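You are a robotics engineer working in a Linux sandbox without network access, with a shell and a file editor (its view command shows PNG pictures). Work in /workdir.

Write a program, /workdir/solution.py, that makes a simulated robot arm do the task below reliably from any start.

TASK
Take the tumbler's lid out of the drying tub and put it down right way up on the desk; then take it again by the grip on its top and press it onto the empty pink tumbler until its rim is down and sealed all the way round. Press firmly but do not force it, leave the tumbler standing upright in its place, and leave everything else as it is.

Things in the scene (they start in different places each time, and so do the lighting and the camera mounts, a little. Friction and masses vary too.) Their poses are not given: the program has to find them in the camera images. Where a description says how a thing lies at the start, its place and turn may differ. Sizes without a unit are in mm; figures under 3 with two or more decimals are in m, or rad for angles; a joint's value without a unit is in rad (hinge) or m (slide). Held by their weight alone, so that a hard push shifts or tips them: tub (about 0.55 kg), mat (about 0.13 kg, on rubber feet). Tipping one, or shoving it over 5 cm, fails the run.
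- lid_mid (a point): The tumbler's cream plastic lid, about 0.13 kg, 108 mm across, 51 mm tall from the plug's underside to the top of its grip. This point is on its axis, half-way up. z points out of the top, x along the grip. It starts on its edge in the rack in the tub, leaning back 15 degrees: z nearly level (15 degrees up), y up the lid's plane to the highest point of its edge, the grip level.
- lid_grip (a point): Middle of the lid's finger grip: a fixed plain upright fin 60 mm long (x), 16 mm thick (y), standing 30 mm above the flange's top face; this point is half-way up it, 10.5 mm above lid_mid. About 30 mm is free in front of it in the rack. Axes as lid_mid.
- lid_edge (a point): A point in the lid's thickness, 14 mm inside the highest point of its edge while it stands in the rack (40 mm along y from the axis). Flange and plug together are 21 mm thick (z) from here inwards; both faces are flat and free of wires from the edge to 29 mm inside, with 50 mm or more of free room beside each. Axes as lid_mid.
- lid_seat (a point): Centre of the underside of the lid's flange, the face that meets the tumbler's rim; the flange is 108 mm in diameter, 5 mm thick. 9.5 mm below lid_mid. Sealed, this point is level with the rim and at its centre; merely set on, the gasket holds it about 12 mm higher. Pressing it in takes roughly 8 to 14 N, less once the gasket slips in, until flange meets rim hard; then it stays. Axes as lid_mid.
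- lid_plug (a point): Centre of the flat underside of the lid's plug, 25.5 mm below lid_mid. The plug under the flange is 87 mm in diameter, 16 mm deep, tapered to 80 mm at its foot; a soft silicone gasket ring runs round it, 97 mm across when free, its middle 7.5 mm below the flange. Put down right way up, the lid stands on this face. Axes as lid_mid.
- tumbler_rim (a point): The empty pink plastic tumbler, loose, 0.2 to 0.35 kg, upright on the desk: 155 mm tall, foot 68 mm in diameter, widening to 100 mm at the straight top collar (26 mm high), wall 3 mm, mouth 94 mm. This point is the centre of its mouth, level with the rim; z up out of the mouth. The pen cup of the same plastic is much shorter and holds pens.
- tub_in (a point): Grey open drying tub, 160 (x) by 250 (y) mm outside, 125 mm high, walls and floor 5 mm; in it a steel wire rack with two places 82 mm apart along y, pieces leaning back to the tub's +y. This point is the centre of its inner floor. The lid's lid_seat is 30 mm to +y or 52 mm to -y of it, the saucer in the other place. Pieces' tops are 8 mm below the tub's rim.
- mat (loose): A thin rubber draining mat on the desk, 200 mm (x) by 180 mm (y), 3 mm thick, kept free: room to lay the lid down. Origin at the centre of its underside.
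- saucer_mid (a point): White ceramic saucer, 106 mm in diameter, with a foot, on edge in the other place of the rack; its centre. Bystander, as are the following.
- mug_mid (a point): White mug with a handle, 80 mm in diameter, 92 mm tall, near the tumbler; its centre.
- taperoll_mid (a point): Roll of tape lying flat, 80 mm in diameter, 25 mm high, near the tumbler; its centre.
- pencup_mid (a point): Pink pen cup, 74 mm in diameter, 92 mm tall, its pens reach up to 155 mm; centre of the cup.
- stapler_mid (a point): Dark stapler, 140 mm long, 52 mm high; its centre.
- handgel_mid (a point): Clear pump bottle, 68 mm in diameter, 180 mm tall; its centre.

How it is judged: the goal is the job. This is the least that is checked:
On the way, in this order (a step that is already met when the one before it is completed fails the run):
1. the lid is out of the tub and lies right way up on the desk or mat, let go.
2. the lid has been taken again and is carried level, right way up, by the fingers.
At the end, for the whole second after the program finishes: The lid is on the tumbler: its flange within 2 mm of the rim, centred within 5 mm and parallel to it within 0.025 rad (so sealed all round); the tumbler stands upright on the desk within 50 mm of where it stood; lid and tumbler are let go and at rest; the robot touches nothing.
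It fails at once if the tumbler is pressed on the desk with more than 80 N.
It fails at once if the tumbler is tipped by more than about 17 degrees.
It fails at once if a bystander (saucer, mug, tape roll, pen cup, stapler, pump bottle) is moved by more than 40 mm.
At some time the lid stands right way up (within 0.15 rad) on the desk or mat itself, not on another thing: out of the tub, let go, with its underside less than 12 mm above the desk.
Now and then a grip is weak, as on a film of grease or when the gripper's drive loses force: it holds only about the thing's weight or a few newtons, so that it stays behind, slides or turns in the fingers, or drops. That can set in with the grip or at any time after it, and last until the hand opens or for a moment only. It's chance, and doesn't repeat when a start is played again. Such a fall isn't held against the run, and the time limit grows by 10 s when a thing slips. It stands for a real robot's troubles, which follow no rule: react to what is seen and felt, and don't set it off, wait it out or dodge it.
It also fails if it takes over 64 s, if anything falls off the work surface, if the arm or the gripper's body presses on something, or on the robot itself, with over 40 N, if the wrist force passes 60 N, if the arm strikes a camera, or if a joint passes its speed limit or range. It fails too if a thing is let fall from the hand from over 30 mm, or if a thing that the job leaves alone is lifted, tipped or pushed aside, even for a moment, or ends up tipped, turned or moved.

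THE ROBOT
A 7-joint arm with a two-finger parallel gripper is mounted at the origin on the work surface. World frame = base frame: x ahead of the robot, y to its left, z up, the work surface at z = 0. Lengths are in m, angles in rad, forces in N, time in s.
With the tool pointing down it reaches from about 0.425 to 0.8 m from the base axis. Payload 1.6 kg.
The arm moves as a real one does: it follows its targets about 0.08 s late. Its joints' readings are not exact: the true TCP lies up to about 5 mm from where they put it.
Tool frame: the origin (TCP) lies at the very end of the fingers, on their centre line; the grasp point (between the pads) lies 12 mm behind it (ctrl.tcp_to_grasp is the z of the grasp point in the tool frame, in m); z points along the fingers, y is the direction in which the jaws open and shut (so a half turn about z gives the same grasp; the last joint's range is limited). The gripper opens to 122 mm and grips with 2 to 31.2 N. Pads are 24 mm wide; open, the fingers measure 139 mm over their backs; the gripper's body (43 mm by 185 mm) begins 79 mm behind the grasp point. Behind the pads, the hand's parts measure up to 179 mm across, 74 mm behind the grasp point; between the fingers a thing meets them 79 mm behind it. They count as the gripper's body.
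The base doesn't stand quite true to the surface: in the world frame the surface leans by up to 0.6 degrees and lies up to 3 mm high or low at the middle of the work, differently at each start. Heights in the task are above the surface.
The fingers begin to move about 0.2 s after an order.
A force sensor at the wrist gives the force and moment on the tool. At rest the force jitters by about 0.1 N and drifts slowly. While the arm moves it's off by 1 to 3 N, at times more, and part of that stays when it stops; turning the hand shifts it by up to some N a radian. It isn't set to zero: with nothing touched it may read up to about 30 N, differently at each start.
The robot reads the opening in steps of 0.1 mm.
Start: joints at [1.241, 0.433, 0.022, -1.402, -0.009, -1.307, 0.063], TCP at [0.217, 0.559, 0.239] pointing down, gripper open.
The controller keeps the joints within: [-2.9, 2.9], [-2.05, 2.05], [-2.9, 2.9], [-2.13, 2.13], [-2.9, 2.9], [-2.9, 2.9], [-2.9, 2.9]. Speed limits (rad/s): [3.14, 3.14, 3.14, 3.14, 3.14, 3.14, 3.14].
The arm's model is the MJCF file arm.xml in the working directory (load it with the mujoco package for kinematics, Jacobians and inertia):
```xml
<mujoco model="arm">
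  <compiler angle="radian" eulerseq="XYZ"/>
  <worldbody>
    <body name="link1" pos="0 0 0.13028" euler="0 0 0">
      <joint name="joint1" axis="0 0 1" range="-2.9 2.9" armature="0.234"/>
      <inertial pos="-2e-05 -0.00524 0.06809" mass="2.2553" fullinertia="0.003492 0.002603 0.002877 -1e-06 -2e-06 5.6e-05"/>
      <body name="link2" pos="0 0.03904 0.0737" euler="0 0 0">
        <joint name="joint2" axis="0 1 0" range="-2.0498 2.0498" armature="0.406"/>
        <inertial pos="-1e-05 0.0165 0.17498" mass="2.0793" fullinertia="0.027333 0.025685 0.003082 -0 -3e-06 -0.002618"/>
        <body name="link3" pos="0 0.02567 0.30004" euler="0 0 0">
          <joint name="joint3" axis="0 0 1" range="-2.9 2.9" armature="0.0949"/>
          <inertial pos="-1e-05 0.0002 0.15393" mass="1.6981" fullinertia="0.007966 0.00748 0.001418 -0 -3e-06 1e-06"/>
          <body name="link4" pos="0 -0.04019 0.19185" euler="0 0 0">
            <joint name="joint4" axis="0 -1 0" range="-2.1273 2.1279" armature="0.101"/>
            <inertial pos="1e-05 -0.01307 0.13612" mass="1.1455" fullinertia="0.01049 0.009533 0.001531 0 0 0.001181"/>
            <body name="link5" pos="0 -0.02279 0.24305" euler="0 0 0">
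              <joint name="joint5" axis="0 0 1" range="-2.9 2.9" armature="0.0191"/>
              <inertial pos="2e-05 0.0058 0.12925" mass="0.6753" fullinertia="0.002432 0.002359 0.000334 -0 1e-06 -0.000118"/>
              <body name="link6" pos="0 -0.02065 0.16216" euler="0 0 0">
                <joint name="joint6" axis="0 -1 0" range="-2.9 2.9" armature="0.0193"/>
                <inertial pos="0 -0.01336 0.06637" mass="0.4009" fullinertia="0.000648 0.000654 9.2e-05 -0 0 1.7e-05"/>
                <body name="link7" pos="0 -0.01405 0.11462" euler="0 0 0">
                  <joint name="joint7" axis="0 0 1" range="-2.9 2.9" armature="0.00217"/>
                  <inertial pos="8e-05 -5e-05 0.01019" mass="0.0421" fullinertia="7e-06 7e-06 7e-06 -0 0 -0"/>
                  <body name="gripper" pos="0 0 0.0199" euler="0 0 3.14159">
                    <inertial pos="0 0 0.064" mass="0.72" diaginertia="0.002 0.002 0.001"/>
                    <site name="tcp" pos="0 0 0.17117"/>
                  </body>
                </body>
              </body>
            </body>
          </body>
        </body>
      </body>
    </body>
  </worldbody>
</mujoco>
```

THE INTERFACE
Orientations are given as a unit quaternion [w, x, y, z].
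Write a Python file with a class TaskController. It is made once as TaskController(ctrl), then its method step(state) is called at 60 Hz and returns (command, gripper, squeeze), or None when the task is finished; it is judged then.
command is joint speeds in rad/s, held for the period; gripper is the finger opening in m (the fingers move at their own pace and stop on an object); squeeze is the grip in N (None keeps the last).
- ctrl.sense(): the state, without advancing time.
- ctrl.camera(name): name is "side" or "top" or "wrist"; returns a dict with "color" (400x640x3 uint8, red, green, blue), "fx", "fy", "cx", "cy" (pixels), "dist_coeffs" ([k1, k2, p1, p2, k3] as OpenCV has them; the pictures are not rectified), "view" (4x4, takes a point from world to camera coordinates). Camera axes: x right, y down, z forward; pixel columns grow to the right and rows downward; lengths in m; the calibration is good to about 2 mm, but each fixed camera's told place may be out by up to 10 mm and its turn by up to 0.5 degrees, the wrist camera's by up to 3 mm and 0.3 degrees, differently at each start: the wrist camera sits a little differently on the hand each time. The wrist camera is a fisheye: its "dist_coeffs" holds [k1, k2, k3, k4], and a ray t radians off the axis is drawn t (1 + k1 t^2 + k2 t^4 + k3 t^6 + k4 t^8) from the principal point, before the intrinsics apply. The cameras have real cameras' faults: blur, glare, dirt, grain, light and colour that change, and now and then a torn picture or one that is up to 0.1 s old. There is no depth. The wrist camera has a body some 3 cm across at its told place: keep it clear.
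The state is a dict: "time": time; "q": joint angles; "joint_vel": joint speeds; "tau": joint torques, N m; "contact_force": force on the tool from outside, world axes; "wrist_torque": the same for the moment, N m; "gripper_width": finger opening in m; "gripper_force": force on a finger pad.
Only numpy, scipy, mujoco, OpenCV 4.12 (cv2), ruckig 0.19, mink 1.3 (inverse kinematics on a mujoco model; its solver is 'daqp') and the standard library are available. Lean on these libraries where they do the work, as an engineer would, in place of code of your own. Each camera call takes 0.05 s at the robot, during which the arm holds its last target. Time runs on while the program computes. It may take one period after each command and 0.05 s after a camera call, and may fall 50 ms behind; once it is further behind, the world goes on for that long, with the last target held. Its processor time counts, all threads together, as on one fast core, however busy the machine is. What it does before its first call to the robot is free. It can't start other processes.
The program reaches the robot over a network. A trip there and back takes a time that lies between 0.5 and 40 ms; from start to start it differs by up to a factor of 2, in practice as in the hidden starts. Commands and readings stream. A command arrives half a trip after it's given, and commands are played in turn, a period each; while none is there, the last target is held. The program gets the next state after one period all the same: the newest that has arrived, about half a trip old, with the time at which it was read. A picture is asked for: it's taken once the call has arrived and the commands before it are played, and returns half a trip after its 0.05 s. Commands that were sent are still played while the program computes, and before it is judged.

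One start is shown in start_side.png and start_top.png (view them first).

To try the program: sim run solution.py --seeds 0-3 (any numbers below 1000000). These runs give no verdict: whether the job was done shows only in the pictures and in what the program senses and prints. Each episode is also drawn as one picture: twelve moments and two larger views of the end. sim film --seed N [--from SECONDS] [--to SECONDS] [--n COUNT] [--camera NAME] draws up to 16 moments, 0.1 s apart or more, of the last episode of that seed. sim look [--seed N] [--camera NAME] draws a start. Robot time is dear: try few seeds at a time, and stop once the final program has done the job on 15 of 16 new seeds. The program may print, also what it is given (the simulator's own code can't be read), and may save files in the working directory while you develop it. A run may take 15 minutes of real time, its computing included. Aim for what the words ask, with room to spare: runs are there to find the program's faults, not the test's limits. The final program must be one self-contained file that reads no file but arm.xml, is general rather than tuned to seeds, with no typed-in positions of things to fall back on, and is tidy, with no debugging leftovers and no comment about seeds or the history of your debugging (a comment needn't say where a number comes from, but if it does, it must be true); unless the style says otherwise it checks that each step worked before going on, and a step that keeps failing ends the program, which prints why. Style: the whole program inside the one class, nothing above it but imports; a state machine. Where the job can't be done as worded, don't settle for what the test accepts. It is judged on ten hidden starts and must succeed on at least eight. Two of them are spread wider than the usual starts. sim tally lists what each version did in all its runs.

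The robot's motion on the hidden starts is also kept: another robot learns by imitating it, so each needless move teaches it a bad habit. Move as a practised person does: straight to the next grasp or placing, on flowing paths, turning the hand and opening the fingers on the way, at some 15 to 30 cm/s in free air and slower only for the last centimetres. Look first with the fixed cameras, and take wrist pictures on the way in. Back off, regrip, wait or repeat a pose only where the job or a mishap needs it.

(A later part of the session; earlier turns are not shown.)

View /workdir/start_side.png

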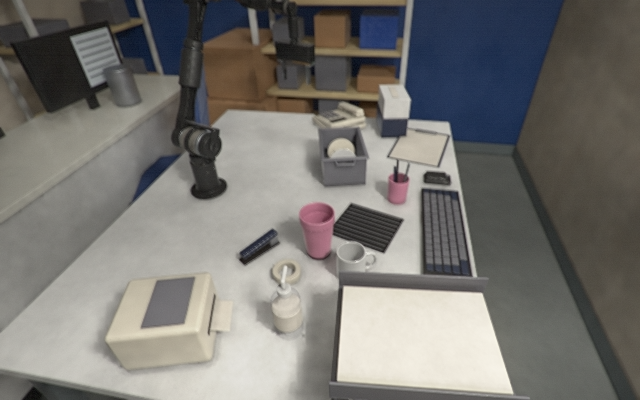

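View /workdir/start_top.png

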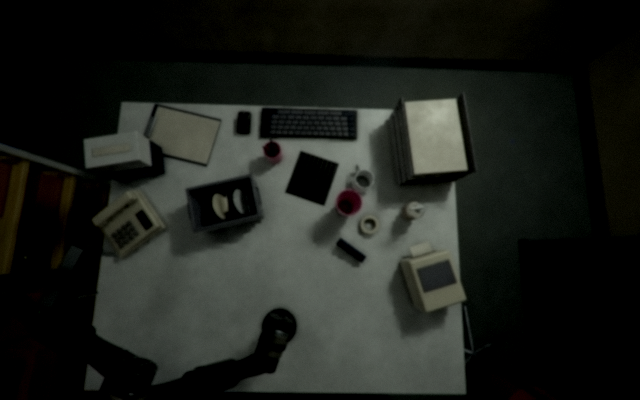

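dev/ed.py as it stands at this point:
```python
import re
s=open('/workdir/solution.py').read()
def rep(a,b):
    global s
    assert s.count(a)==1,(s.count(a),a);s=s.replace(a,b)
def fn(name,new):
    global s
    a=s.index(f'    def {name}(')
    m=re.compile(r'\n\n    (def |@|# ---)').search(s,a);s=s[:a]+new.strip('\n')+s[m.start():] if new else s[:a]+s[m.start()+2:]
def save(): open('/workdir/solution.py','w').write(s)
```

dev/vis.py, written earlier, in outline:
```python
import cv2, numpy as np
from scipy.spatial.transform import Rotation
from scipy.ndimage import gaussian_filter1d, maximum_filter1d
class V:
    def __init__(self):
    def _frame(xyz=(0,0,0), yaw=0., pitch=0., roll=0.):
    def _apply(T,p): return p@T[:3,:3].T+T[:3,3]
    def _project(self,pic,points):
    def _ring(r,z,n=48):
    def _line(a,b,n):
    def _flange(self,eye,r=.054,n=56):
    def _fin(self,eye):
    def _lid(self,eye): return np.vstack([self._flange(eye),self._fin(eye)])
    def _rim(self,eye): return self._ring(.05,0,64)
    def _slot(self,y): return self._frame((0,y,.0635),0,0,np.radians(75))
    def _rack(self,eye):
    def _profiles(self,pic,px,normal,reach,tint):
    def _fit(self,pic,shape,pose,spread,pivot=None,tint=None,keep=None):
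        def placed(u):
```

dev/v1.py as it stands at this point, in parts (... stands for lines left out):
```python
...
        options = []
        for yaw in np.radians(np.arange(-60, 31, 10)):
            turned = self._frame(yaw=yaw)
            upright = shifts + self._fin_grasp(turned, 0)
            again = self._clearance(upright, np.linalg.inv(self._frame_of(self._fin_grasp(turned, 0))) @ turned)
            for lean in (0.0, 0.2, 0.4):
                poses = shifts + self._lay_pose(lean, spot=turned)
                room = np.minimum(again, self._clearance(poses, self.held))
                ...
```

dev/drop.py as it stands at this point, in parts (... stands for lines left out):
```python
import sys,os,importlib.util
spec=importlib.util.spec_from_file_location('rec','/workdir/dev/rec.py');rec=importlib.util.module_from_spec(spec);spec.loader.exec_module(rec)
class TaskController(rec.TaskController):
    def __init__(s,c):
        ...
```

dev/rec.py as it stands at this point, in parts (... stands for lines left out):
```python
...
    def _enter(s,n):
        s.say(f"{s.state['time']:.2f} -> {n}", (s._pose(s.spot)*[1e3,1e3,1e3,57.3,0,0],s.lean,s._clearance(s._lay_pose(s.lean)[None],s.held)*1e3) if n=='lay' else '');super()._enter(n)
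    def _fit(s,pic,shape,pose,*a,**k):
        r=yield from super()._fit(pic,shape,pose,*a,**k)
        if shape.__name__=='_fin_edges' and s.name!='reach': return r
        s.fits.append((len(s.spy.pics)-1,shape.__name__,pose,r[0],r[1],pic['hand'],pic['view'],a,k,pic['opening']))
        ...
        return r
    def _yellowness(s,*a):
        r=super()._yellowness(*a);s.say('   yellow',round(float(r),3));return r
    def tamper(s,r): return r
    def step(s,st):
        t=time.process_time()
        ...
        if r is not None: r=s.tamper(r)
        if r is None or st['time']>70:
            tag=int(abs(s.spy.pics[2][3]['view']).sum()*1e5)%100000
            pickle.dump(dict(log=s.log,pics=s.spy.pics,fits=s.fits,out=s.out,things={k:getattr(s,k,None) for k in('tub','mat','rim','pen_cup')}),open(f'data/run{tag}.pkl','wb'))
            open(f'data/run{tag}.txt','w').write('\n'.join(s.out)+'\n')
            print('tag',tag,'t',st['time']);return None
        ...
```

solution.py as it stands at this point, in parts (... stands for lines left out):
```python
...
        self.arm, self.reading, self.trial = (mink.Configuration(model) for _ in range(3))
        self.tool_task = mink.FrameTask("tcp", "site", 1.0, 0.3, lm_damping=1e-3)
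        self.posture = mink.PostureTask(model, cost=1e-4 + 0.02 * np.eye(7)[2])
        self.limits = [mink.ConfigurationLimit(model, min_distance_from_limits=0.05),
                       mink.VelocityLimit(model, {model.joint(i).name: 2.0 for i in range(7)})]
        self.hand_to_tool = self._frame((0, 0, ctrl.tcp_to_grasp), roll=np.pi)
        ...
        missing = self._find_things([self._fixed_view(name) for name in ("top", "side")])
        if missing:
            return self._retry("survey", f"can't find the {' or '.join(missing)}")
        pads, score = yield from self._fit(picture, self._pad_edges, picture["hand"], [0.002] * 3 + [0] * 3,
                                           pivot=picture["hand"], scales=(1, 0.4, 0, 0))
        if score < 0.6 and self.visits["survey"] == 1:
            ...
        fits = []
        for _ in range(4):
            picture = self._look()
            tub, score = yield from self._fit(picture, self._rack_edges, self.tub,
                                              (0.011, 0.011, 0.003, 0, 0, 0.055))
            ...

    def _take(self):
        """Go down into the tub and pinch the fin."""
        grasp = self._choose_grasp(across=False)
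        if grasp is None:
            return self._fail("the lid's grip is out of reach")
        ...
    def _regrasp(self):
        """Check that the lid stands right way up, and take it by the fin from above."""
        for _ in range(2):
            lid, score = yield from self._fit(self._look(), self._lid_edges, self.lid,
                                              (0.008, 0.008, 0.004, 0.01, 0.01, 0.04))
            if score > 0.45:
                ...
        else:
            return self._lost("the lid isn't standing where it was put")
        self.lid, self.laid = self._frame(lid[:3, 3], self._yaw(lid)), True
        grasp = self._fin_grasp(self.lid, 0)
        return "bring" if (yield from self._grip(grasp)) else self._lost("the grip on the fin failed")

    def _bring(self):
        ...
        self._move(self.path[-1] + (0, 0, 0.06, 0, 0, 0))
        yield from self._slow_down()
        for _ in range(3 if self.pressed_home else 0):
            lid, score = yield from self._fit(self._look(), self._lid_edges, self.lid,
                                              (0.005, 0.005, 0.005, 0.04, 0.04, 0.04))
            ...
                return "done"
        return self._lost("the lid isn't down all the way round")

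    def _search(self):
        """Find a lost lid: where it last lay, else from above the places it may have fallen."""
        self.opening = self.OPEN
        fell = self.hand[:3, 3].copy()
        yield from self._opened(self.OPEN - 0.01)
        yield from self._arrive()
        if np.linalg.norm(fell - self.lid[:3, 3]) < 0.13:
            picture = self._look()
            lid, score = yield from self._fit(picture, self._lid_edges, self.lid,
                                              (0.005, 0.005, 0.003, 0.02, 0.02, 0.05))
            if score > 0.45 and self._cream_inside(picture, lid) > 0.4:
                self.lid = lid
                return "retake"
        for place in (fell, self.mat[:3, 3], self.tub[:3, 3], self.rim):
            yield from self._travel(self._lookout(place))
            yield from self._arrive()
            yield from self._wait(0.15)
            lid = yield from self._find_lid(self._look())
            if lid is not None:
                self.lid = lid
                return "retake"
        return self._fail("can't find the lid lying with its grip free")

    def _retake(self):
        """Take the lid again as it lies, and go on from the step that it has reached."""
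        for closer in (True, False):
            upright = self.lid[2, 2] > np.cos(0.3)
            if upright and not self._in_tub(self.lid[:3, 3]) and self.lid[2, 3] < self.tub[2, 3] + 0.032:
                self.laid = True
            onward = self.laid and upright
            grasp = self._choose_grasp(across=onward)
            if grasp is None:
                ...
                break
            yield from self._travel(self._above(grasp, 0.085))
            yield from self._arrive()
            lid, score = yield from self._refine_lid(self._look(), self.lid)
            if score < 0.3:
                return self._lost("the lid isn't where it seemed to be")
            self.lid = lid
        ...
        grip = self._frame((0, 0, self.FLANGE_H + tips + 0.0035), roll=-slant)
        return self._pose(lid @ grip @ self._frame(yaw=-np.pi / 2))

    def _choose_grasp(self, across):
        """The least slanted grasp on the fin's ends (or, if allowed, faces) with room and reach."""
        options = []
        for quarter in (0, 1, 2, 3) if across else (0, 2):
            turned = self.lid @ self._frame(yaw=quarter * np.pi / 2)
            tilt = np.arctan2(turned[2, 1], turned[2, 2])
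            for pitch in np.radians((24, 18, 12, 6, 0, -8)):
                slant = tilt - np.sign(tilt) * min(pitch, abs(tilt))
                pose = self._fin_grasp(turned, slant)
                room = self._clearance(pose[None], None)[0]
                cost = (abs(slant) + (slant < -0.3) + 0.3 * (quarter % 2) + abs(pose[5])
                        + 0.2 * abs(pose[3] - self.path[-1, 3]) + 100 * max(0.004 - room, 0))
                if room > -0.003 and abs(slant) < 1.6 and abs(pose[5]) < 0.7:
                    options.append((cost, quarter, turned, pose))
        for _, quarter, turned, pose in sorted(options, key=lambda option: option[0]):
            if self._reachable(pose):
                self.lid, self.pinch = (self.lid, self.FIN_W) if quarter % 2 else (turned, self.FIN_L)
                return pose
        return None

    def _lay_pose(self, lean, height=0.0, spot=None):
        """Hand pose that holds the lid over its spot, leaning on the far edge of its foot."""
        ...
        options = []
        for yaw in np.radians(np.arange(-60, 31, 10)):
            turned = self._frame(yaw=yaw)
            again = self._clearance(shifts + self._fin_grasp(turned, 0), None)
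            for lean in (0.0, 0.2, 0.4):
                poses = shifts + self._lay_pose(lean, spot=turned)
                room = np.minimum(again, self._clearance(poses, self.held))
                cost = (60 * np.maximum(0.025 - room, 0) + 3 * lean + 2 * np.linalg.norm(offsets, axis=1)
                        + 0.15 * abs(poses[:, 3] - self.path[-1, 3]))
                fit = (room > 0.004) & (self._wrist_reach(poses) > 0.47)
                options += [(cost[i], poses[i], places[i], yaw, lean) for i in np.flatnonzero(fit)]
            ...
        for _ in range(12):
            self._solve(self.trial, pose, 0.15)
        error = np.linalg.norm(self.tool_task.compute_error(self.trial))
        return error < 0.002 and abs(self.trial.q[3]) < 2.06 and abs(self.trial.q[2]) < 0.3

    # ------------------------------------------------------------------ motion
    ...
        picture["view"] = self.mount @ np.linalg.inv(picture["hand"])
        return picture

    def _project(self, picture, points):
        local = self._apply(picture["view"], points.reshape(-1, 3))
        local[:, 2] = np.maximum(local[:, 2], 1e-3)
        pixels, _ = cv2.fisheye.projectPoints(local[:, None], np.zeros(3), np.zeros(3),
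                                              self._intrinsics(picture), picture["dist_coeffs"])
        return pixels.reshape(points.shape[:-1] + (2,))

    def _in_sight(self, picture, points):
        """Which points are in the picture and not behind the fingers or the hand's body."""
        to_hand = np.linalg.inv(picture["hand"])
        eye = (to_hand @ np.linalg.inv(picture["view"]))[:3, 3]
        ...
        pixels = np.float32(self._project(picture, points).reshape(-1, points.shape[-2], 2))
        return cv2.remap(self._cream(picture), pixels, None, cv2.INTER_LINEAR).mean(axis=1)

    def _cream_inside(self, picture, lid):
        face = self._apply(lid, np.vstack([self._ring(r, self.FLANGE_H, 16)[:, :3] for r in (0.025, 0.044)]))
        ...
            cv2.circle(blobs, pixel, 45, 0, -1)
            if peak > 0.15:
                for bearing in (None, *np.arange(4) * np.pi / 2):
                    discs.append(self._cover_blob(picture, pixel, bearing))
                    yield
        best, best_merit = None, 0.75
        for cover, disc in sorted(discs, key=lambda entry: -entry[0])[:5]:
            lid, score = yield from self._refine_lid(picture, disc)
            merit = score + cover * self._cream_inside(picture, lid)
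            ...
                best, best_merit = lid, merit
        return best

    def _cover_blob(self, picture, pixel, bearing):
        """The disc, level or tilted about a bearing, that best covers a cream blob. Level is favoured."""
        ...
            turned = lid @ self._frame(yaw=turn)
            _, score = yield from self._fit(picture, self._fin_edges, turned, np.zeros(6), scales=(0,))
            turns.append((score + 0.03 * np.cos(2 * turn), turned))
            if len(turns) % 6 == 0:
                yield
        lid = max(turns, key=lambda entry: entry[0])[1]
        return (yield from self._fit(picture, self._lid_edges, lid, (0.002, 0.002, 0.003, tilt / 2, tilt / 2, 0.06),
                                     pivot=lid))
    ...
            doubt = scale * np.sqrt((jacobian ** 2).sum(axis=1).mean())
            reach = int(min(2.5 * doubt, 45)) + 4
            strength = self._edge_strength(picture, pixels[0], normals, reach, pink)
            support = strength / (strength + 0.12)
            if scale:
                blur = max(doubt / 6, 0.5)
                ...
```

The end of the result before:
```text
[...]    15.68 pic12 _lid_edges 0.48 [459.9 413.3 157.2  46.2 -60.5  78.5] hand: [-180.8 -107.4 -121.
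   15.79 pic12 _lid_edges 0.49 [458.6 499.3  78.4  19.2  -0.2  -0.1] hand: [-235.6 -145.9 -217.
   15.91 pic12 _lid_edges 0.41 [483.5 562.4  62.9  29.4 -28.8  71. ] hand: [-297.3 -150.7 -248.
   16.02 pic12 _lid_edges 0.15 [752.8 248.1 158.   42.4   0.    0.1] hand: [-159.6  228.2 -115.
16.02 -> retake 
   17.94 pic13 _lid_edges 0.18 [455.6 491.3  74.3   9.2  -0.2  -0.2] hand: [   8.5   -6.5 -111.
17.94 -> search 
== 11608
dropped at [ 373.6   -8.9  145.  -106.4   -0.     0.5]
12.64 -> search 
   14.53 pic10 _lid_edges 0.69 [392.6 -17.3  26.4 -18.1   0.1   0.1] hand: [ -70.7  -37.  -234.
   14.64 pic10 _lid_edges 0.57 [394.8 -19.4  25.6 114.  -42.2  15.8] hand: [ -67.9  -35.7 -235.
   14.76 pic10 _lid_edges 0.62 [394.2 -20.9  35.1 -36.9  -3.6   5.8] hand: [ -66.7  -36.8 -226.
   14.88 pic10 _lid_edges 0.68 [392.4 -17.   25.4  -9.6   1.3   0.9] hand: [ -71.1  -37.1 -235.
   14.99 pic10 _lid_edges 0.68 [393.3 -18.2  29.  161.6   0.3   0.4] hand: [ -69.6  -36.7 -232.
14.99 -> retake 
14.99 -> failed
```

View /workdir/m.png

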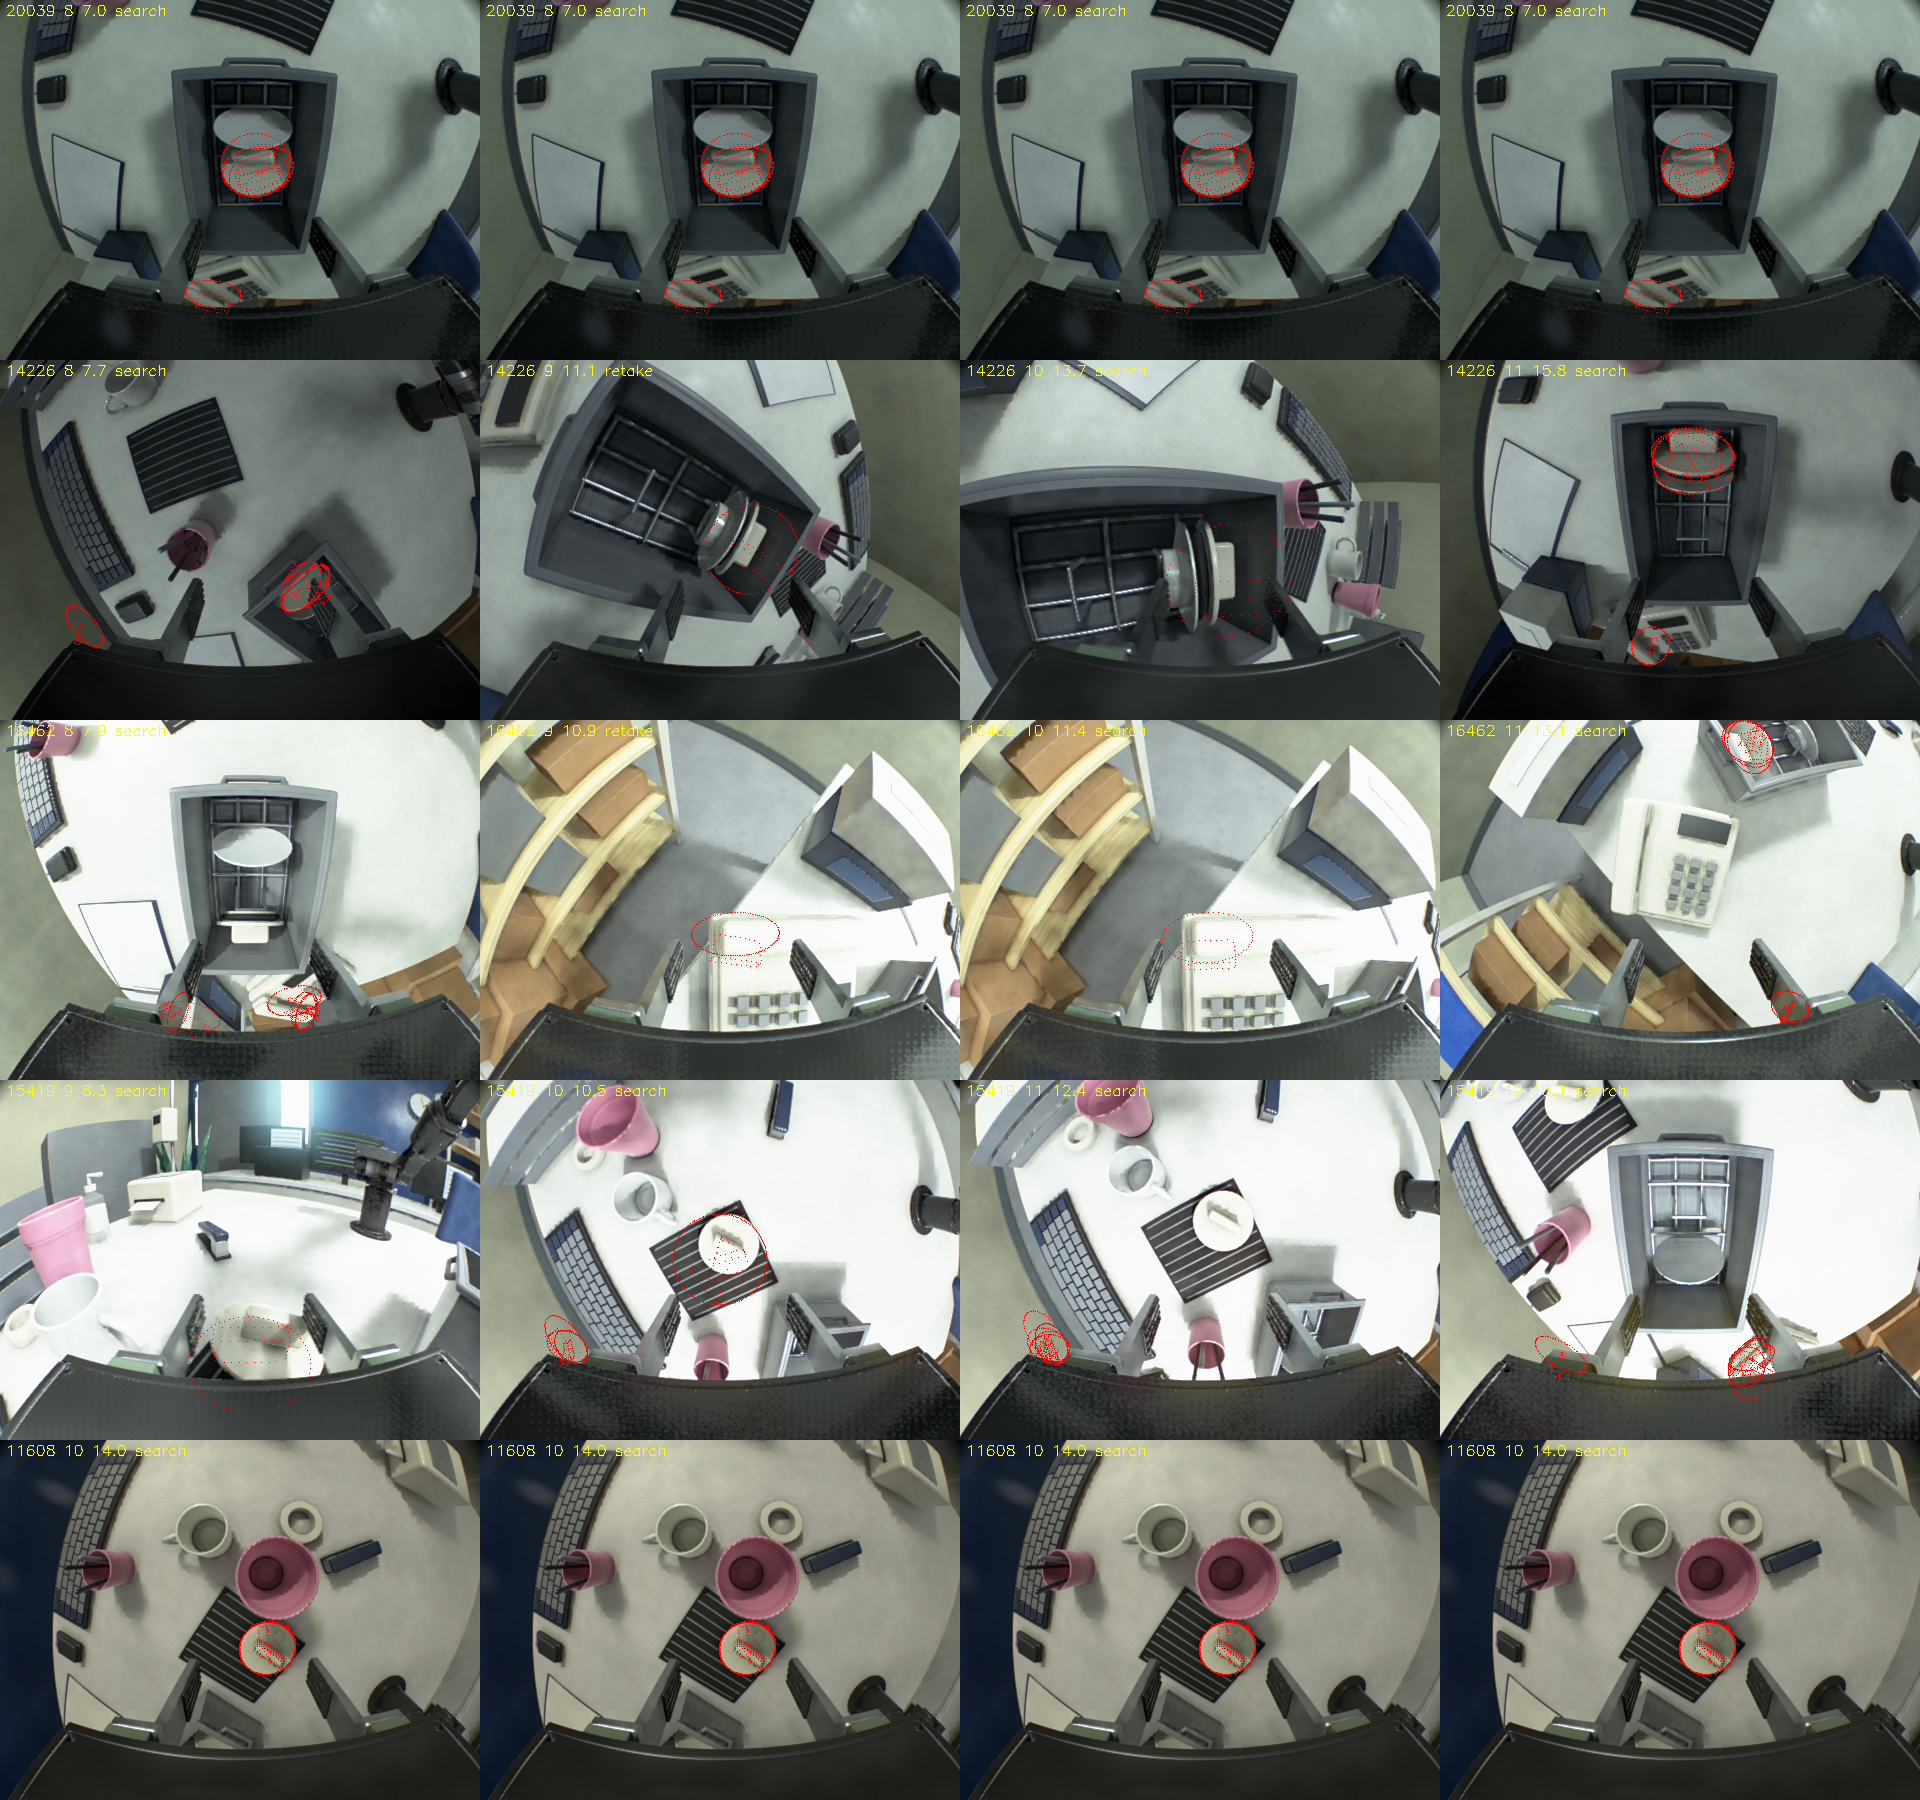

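```bash
cd /workdir; python - <<'E'
import sys;sys.path.insert(0,'dev')
import ed,re
from ed import *
for n in('_cream_at','_cream_inside','_cover_blob'): fn(n,'')
fn('_cream','''
    def _maps(self, picture):
        """Maps of what is cream (a half where glare hides the colour), and of edges by direction."""
        if "cream" not in picture:
            rgb = cv2.GaussianBlur(picture["rgb"], (0, 0), 1.0) + 5
            middle = rgb[20:280:4, 160:480:4].reshape(-1, 3)
            desk = np.median(middle[middle.sum(axis=1) >= np.percentile(middle.sum(axis=1), 55)], axis=0)
            red, green, blue = np.log(rgb / desk, dtype=np.float32).transpose(2, 0, 1)
            cream = np.clip((red - blue - 0.005) / 0.045, 0, 1) * (red - green < 0.13) * (green > -1.2)
            picture["cream"] = np.float32(np.maximum(cream, 0.5 * (rgb[..., 1] > 248)))
            slopes = [(cv2.Sobel(layer, -1, 1, 0) + 1j * cv2.Sobel(layer, -1, 0, 1)) / 8
                      for layer in (green, 3 * (red - blue))]
            field = sum(s * s for s in slopes) / (sum(abs(s) ** 2 for s in slopes) + 0.03 ** 2)
            picture["edges"] = np.float32(np.dstack([field.real, field.imag]))
        return picture["cream"], picture["edges"]

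    def _disc_merit(self, pictures, discs, blur):
        """How well flanges (x, y, z, heading, tilt) fit the pictures' edges and cream colour."""
        rings = np.vstack([self._ring(r, 0.003, n) for r, n in ((0.053, 24), (0.042, 8), (0.064, 8))])[:, :3]
        points = rings @ Rotation.from_euler("ZX", discs[:, 3:]).as_matrix().transpose(0, 2, 1) + discs[:, None, :3]
        merit = 0
        for picture in pictures:
            cream, edges = self._maps(picture)
            pixels = np.float32(self._project(picture, points))
            outline = pixels[:, :24]
            along = (np.roll(outline, 1, axis=1) - np.roll(outline, -1, axis=1)) @ np.array([1, 1j])
            found = cv2.remap(cv2.GaussianBlur(edges, (0, 0), blur), outline, None, cv2.INTER_LINEAR) @ np.array([1, 1j])
            colour = cv2.remap(cream, pixels[:, 24:], None, cv2.INTER_LINEAR)
            merit += (-(found * np.exp(-2j * np.angle(along))).real.mean(axis=1)
                      + 0.6 * colour[:, :8].mean(axis=1) - 0.3 * colour[:, 8:].mean(axis=1))
        return merit / len(pictures)

    def _fallen_discs(self, place, tilted):
        """Random guesses (x, y, z, heading, tilt) of how a lid let fall at a place may lie."""
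        count, desk = 5000, self.tub[2, 3]
        discs = np.r_[place[:2], desk + 0.019, 0, 0] + self.random.uniform(-1, 1, (count, 5)) * (0.24, 0.24, 0, 0, 0)
        discs[:50, :3] = self.rim + self.random.normal((0, 0, 0.008), 0.005, (50, 3))
        if tilted:
            leaning = np.r_[place[:2], desk + 0.035, 0, 0.5] + self.random.uniform(-1, 1, (count, 5)) * (
                0.15, 0.15, 0.012, np.pi, 0.3)
            discs = np.vstack([discs, leaning])
        discs = discs[~self._in_tub(discs[:, :3], 0.02)]
        if tilted and self._in_tub(place, 0.15):
            inside = self.random.uniform((-0.022, -0.1, 0.04, -0.4, -1.7), (0.022, 0.1, 0.13, 0.4, 1.7), (2 * count, 5))
            discs = np.vstack([discs, np.c_[self._apply(self.tub, inside[:, :3]), inside[:, 3:] + (self._yaw(self.tub), 0)]])
        return discs
''')
fn('_find_lid','''
    def _find_lid(self, pictures, place):
        """The pose of a lid that fell near a place, or None. One picture serves for a level lid only."""
        discs = self._fallen_discs(place, tilted=len(pictures) > 1)
        discs = discs[np.argsort(-self._disc_merit(pictures, discs, 3.0))[:40]]
        for scale in (1, 0.7, 0.5, 0.35, 0.2):
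            yield
            steps = scale * self.random.standard_normal((40, 60, 5)) * (0.005, 0.006, 0.006, 0.15, 0.15)
            steps[discs[:, 4] == 0] *= (1, 1, 0.3, 0, 0)
            steps[:, 0] = 0
            trials = discs[:, None] + steps
            merits = self._disc_merit(pictures, trials.reshape(-1, 5), 0.5 + 1.5 * scale).reshape(40, -1)
            discs = trials[np.arange(40), merits.argmax(axis=1)]

        tried, best, best_merit = [], None, 0.7
        for merit, disc in sorted(zip(merits.max(axis=1), discs), key=lambda entry: -entry[0]):
            lid = self._frame(disc[:3], disc[3], roll=disc[4])
            if len(tried) == 3 or not all(self._differs(lid, other, 0.015, 0.3) for other in tried):
                continue
            tried.append(lid)
            for face in (lid, lid @ self._frame((0, 0, self.FLANGE_H), roll=np.pi)):
                if face[2, 2] > -0.35:
                    face, score = yield from self._refine_lid(pictures, face)
                    total = score + 0.6 * merit + 0.05 * (disc[4] == 0)
                    if score > 0.3 and total > best_merit:
                        best, best_merit = face, total
        return best
''')
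fn('_refine_lid','''
    def _refine_lid(self, pictures, lid):
        """Fit the flange of a roughly known lid, then find the turn of its fin."""
        tilt = 0.015 if lid[2, 2] > 0.997 else 0.08
        lid, _ = yield from self._fit(pictures, self._flange_edges, lid, (0.003, 0.003, 0.004, tilt, tilt, 0))
        turns = []
        for turn in np.radians(np.arange(-90, 90, 10)):
            turned = lid @ self._frame(yaw=turn)
            _, score = yield from self._fit(pictures, self._fin_edges, turned, np.zeros(6), scales=(0,))
            turns.append((score + 0.02 * np.cos(2 * turn), turned))
            yield from self._wait(self.DT * (len(turns) % 6 == 0))
        lid = max(turns, key=lambda entry: entry[0])[1]
        spread = (0.002, 0.002, 0.002, tilt / 2, tilt / 2, 0.06)
        return (yield from self._fit(pictures, self._lid_edges, lid, spread, pivot=lid))
''')
rep('''            yield from self._wait(self.DT * (len(turns) % 6 == 0))
''','''            if len(turns) % 6 == 0:
                yield
''')
fn('_project','''
    def _project(self, picture, points):
        """Pixels of world points in a fisheye picture."""
        local = self._apply(picture["view"], points)
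        radius = np.hypot(local[..., 0], local[..., 1]) + 1e-12
        angle = np.arctan2(radius, local[..., 2])
        scale = angle * np.polyval(np.r_[picture["dist_coeffs"][::-1], 1], angle ** 2) / radius
        return local[..., :2] * scale[..., None] * (picture["fx"], picture["fy"]) + (picture["cx"], picture["cy"])
''') if False else None
s=ed.s;a=s.index('    def _fit(');b=s.index('            support = strength')
ed.s=s[:a]+'''    def _linearise(self, picture, shape, poses):
        """Pixels and normals of a shape's edges at poses[0], and their shifts at the other poses."""
        edges = shape(np.linalg.inv(picture["view"] @ poses[0])[:3, 3])
        if shape != self._pad_edges:
            edges = edges[self._in_sight(picture, self._apply(poses[0], edges[:, :3]))]
        if len(edges) < 12:
            return None
        ahead = self._apply(poses[0], edges[:, :3] + 1e-3 * edges[:, 3:])
        ahead, pixels, *moved = self._project(picture, np.array([ahead] + [self._apply(p, edges[:, :3]) for p in poses]))
        normals = (ahead - pixels)[:, ::-1] * (-1, 1)
        normals /= np.linalg.norm(normals, axis=1, keepdims=True) + 1e-9
        return picture, pixels, normals, ((moved - pixels) * normals).sum(axis=2).T

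    def _fit(self, pictures, shape, pose, spread, pivot=None, pink=False, scales=(1, 0.5, 0.2, 0, 0, 0)):
        """Fit a shape's edges to pictures, a few rounds a period. Returns its pose and a score.

        spread is the expected error of the pose: shifts along, then turns about, the pivot's
        axes. Rounds of scattered trials at the given scales lead to least-squares rounds (0).
        """
        pivot = self._frame(pose[:3, 3]) if pivot is None else pivot
        local = np.linalg.inv(pivot) @ pose

        def placed(offset):
            change = offset * spread
            return pivot @ self._frame(change[:3], *change[:2:-1]) @ local

        offset, score = np.zeros(6), 0.0
        for count, scale in enumerate(scales):
            poses = [placed(offset)] + [placed(offset + 0.01 * axis) for axis in np.eye(6)]
            views = list(filter(None, (self._linearise(picture, shape, poses) for picture in pictures)))
            if not views:
                return poses[0], 0.0
            jacobian = np.vstack([view[3] for view in views]) / 0.01
            rows = np.arange(len(jacobian))
            doubt = scale * np.sqrt((jacobian ** 2).sum(axis=1).mean())
            reach = int(min(2.5 * doubt, 45)) + 4
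            strength = np.vstack([self._edge_strength(*view[:3], reach, pink) for view in views])
'''+s[b:]
ed.s=ed.s.replace('self._fit(picture,','self._fit([picture],').replace('self._fit(self._look(),','self._fit([self._look()],')
fn('_search','''
    def _search(self):
        """Find a lost lid: where it last lay, else from above the place where it fell."""
        self.opening = self.OPEN
        fell = self.hand[:3, 3].copy()
        yield from self._opened(self.OPEN - 0.01)
        yield from self._arrive()
        if np.linalg.norm(fell - self.lid[:3, 3]) < 0.1:
            self.views = [self._look()]
            lid, score = yield from self._fit(self.views, self._lid_edges, self.lid,
                                              (0.005, 0.005, 0.003, 0.02, 0.02, 0.05))
            if score > 0.45:
                self.lid = lid
                return "retake"
        for place in (fell, self.mat[:3, 3]):
            self.views = []
            for lookout in self._lookouts(place):
                yield from self._travel(lookout)
                yield from self._arrive()
                yield from self._wait(0.15)
                self.views.append(self._look())
                lid = yield from self._find_lid(self.views, place)
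                if lid is not None:
                    self.lid = lid
                    return "retake"
        return self._fail("can't find the lid lying with its grip free")
''')
rep('''            lid, score = yield from self._refine_lid(self._look(), self.lid)
''','''            self.views.append(self._look())
            lid, score = yield from self._refine_lid(self.views[-1 if upright else 0:], self.lid)
''')
fn('_lookout','''
    def _lookouts(self, place):
        """Two hand poses from which to look down on a place."""
        if self._in_tub(place, 0.06):
            first = self._over_tub() + (0, 0, 0.02, 0, 0, 0)
            return first, first + np.r_[0.08 * self.tub[:3, 1], 0, -0.25, 0]
        radius, yaw = np.linalg.norm(place[:2]), np.clip(self.path[-1, 3], -2.0, -0.7)
        first = np.r_[place[:2] * np.clip(radius, 0.46, 0.72) / radius, 0.25, yaw, 0, 0]
        return first, first - 0.1 * np.array([np.cos(yaw), np.sin(yaw), 0, 0, 0, 0])
''')
fn('_in_tub','''
    def _in_tub(self, points, margin=0.0):
        local = self._apply(np.linalg.inv(self.tub), points)[..., :2]
        return (abs(local) < np.add((0.08, 0.125), margin)).all(axis=-1)
''')
fn('_choose_grasp','''
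    def _choose_grasp(self, across):
        """The least slanted grasp on the fin's ends (or, if allowed, faces) with room and reach."""
        options = []
        for quarter in (0, 1, 2, 3) if across else (0, 2):
            turned = self.lid @ self._frame(yaw=quarter * np.pi / 2)
            tilt = np.arctan2(turned[2, 1], turned[2, 2])
            for slant in tilt - np.r_[np.clip(tilt, -0.42, 0.42), np.linspace(-0.42, 0.42, 9)]:
                options.append((quarter, turned, slant, self._fin_grasp(turned, slant)))
        quarters, frames, slants, poses = map(np.array, zip(*options))
        room = self._clearance(poses, None)
        cost = (abs(slants) + (slants < -0.5) + 0.3 * (quarters % 2) + abs(poses[:, 5])
                + 0.2 * abs(poses[:, 3] - self.path[-1, 3]) + 100 * np.maximum(0.004 - room, 0))
        fit = (room > -0.003) & (abs(slants) < 1.65) & (abs(poses[:, 5]) < 0.7) & (self._wrist_reach(poses) > 0.45)
        for i in np.argsort(cost):
            if fit[i] and self._reachable(poses[i]):
                self.lid, self.pinch = (self.lid, self.FIN_W) if quarters[i] % 2 else (frames[i], self.FIN_L)
                return poses[i]
        return None
''')
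rep('''            again = self._clearance(shifts + self._fin_grasp(turned, 0), None)
''','''            upright = shifts + self._fin_grasp(turned, 0)
            again, cramped = self._clearance(upright, None), np.maximum(0.475 - self._wrist_reach(upright), 0)
''')
rep('''                        + 0.15 * abs(poses[:, 3] - self.path[-1, 3]))''','''                        + 40 * cramped + 0.15 * abs(poses[:, 3] - self.path[-1, 3]))''')
rep('return error < 0.002 and abs(self.trial.q[3]) < 2.06 and abs(self.trial.q[2]) < 0.3','return error < 0.005 and abs(self.trial.q[3]) < 2.08')
rep('min_distance_from_limits=0.05','min_distance_from_limits=0.03')
rep('''        grasp = self._fin_grasp(self.lid, 0)
''','''        grasp = self._choose_grasp(across=True)
        if grasp is None:
            return self._fail("the lid's grip is out of reach")
''')
save()
r=open('dev/rec.py').read()
r=r.replace("r=yield from super()._fit(pic,shape,pose,*a,**k)","r=yield from super()._fit(pic,shape,pose,*a,**k);pic=pic[-1]")
r=r.replace("    def tamper","""    def _find_lid(s,P,place):
        s.finds.append((P,place,s.tub,s.rim));r=yield from super()._find_lid(P,place);s.say('  FOUND',None if r is None else s._pose(r)*[1e3,1e3,1e3,57.3,57.3,57.3]);return r
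    def tamper""").replace("s.log=[];","s.log=[];s.finds=[];").replace("fits=s.fits,","fits=s.fits,finds=[([{k:v for k,v in p.items() if k not in('rgb','cream','edges')} for p in f[0]],*f[1:]) for f in s.finds],").replace("s.finds.append((P,","s.finds.append((list(P),")
open('dev/rec.py','w').write(r)
E
cat > dev/f0.py <<'E'
import sys,pickle,numpy as np,cv2,time
sys.path.insert(0,'.');sys.path.insert(0,'dev');import solution
from vis import run
np.set_printoptions(precision=1,suppress=True,linewidth=170)
class C: tcp_to_grasp=-.0115
s=solution.TaskController(C());k=[1e3]*3+[57.3]*3;o=[]
for tag,I,pl in(('20039',(8,8),(.41,.295)),('14226',(8,11),(.486,.2)),('16462',(8,11),(.46,.33)),('15419',(10,),(.537,-.107)),('11608',(10,),(.37,-.01)),('14226',(8,),(.486,.2)),('16462',(8,),(.46,.33)),('15419',(12,),(.47,.2))):
    D=pickle.load(open(f'data/run{tag}.pkl','rb'));s.tub=D['things']['tub'];s.rim=D['things']['rim'];P=[]
    for i in I:
        f=[f for f in D['fits'] if f[0]==i][0];p=dict(D['pics'][i][3],view=f[6],hand=f[5],opening=.086);p['rgb']=np.float32(p['color']);P.append(p)
    t=time.process_time();T=run(s._find_lid(P,np.r_[pl,.2]));print(tag,None if T is None else s._pose(np.linalg.inv(s.tub)@T)*k,round(time.process_time()-t,2))
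    for p in (P*2)[:2]:
        im=cv2.resize(p['color'][:300,160:480,::-1],None,fx=1.5,fy=1.5)
        if T is not None:
          for u in s._project(p,s._apply(T,s._lid_edges(np.linalg.inv(p['view']@T)[:3,3])[:,:3])): cv2.circle(im,tuple(((u-(160,0)+.5)*1.5).astype(int)),0,(0,0,255),-1)
        o.append(im)
cv2.imwrite('m.png',np.vstack([np.hstack(o[i:i+4]) for i in range(0,12,4)]))
E
python dev/f0.py; grep -n "pic8" data/run10981.txt
```

View /workdir/m.png

```text
20039 [ -5.7  30.3  36.  -74.7 -15.8  -8.2] 2.54
14226 [ -2.5 -81.7  44.6 -84.3 -61.6  -5.4] 2.29
16462 [  0.5  68.5  56.2  -5.3  -7.7 -55.2] 2.29
15419 [ 184.4 -245.2   26.9  -26.7    0.2    0.3] 0.73
11608 [  53.7 -290.5   26.5   -1.5    0.3    0.1] 0.74
14226 [262.7 -61.3  17.5 -21.1  -0.5   0. ] 0.77
16462 None 0.72
15419 None 0.81
13:   7.69 pic8 _lid_edges 0.34 [ 583.3 -121.2   35.2   19.5   -0.4   -0.2] hand: [-24.1  -0.5 -13.8  90.2   0.1  62.9]
14:   7.72 pic8 _lid_edges 0.41 [ 585.1 -127.5   34.2   20.1    0.8   -9.7] hand: [-22.1  -0.9 -20.1  91.5   0.2  53.4]
```

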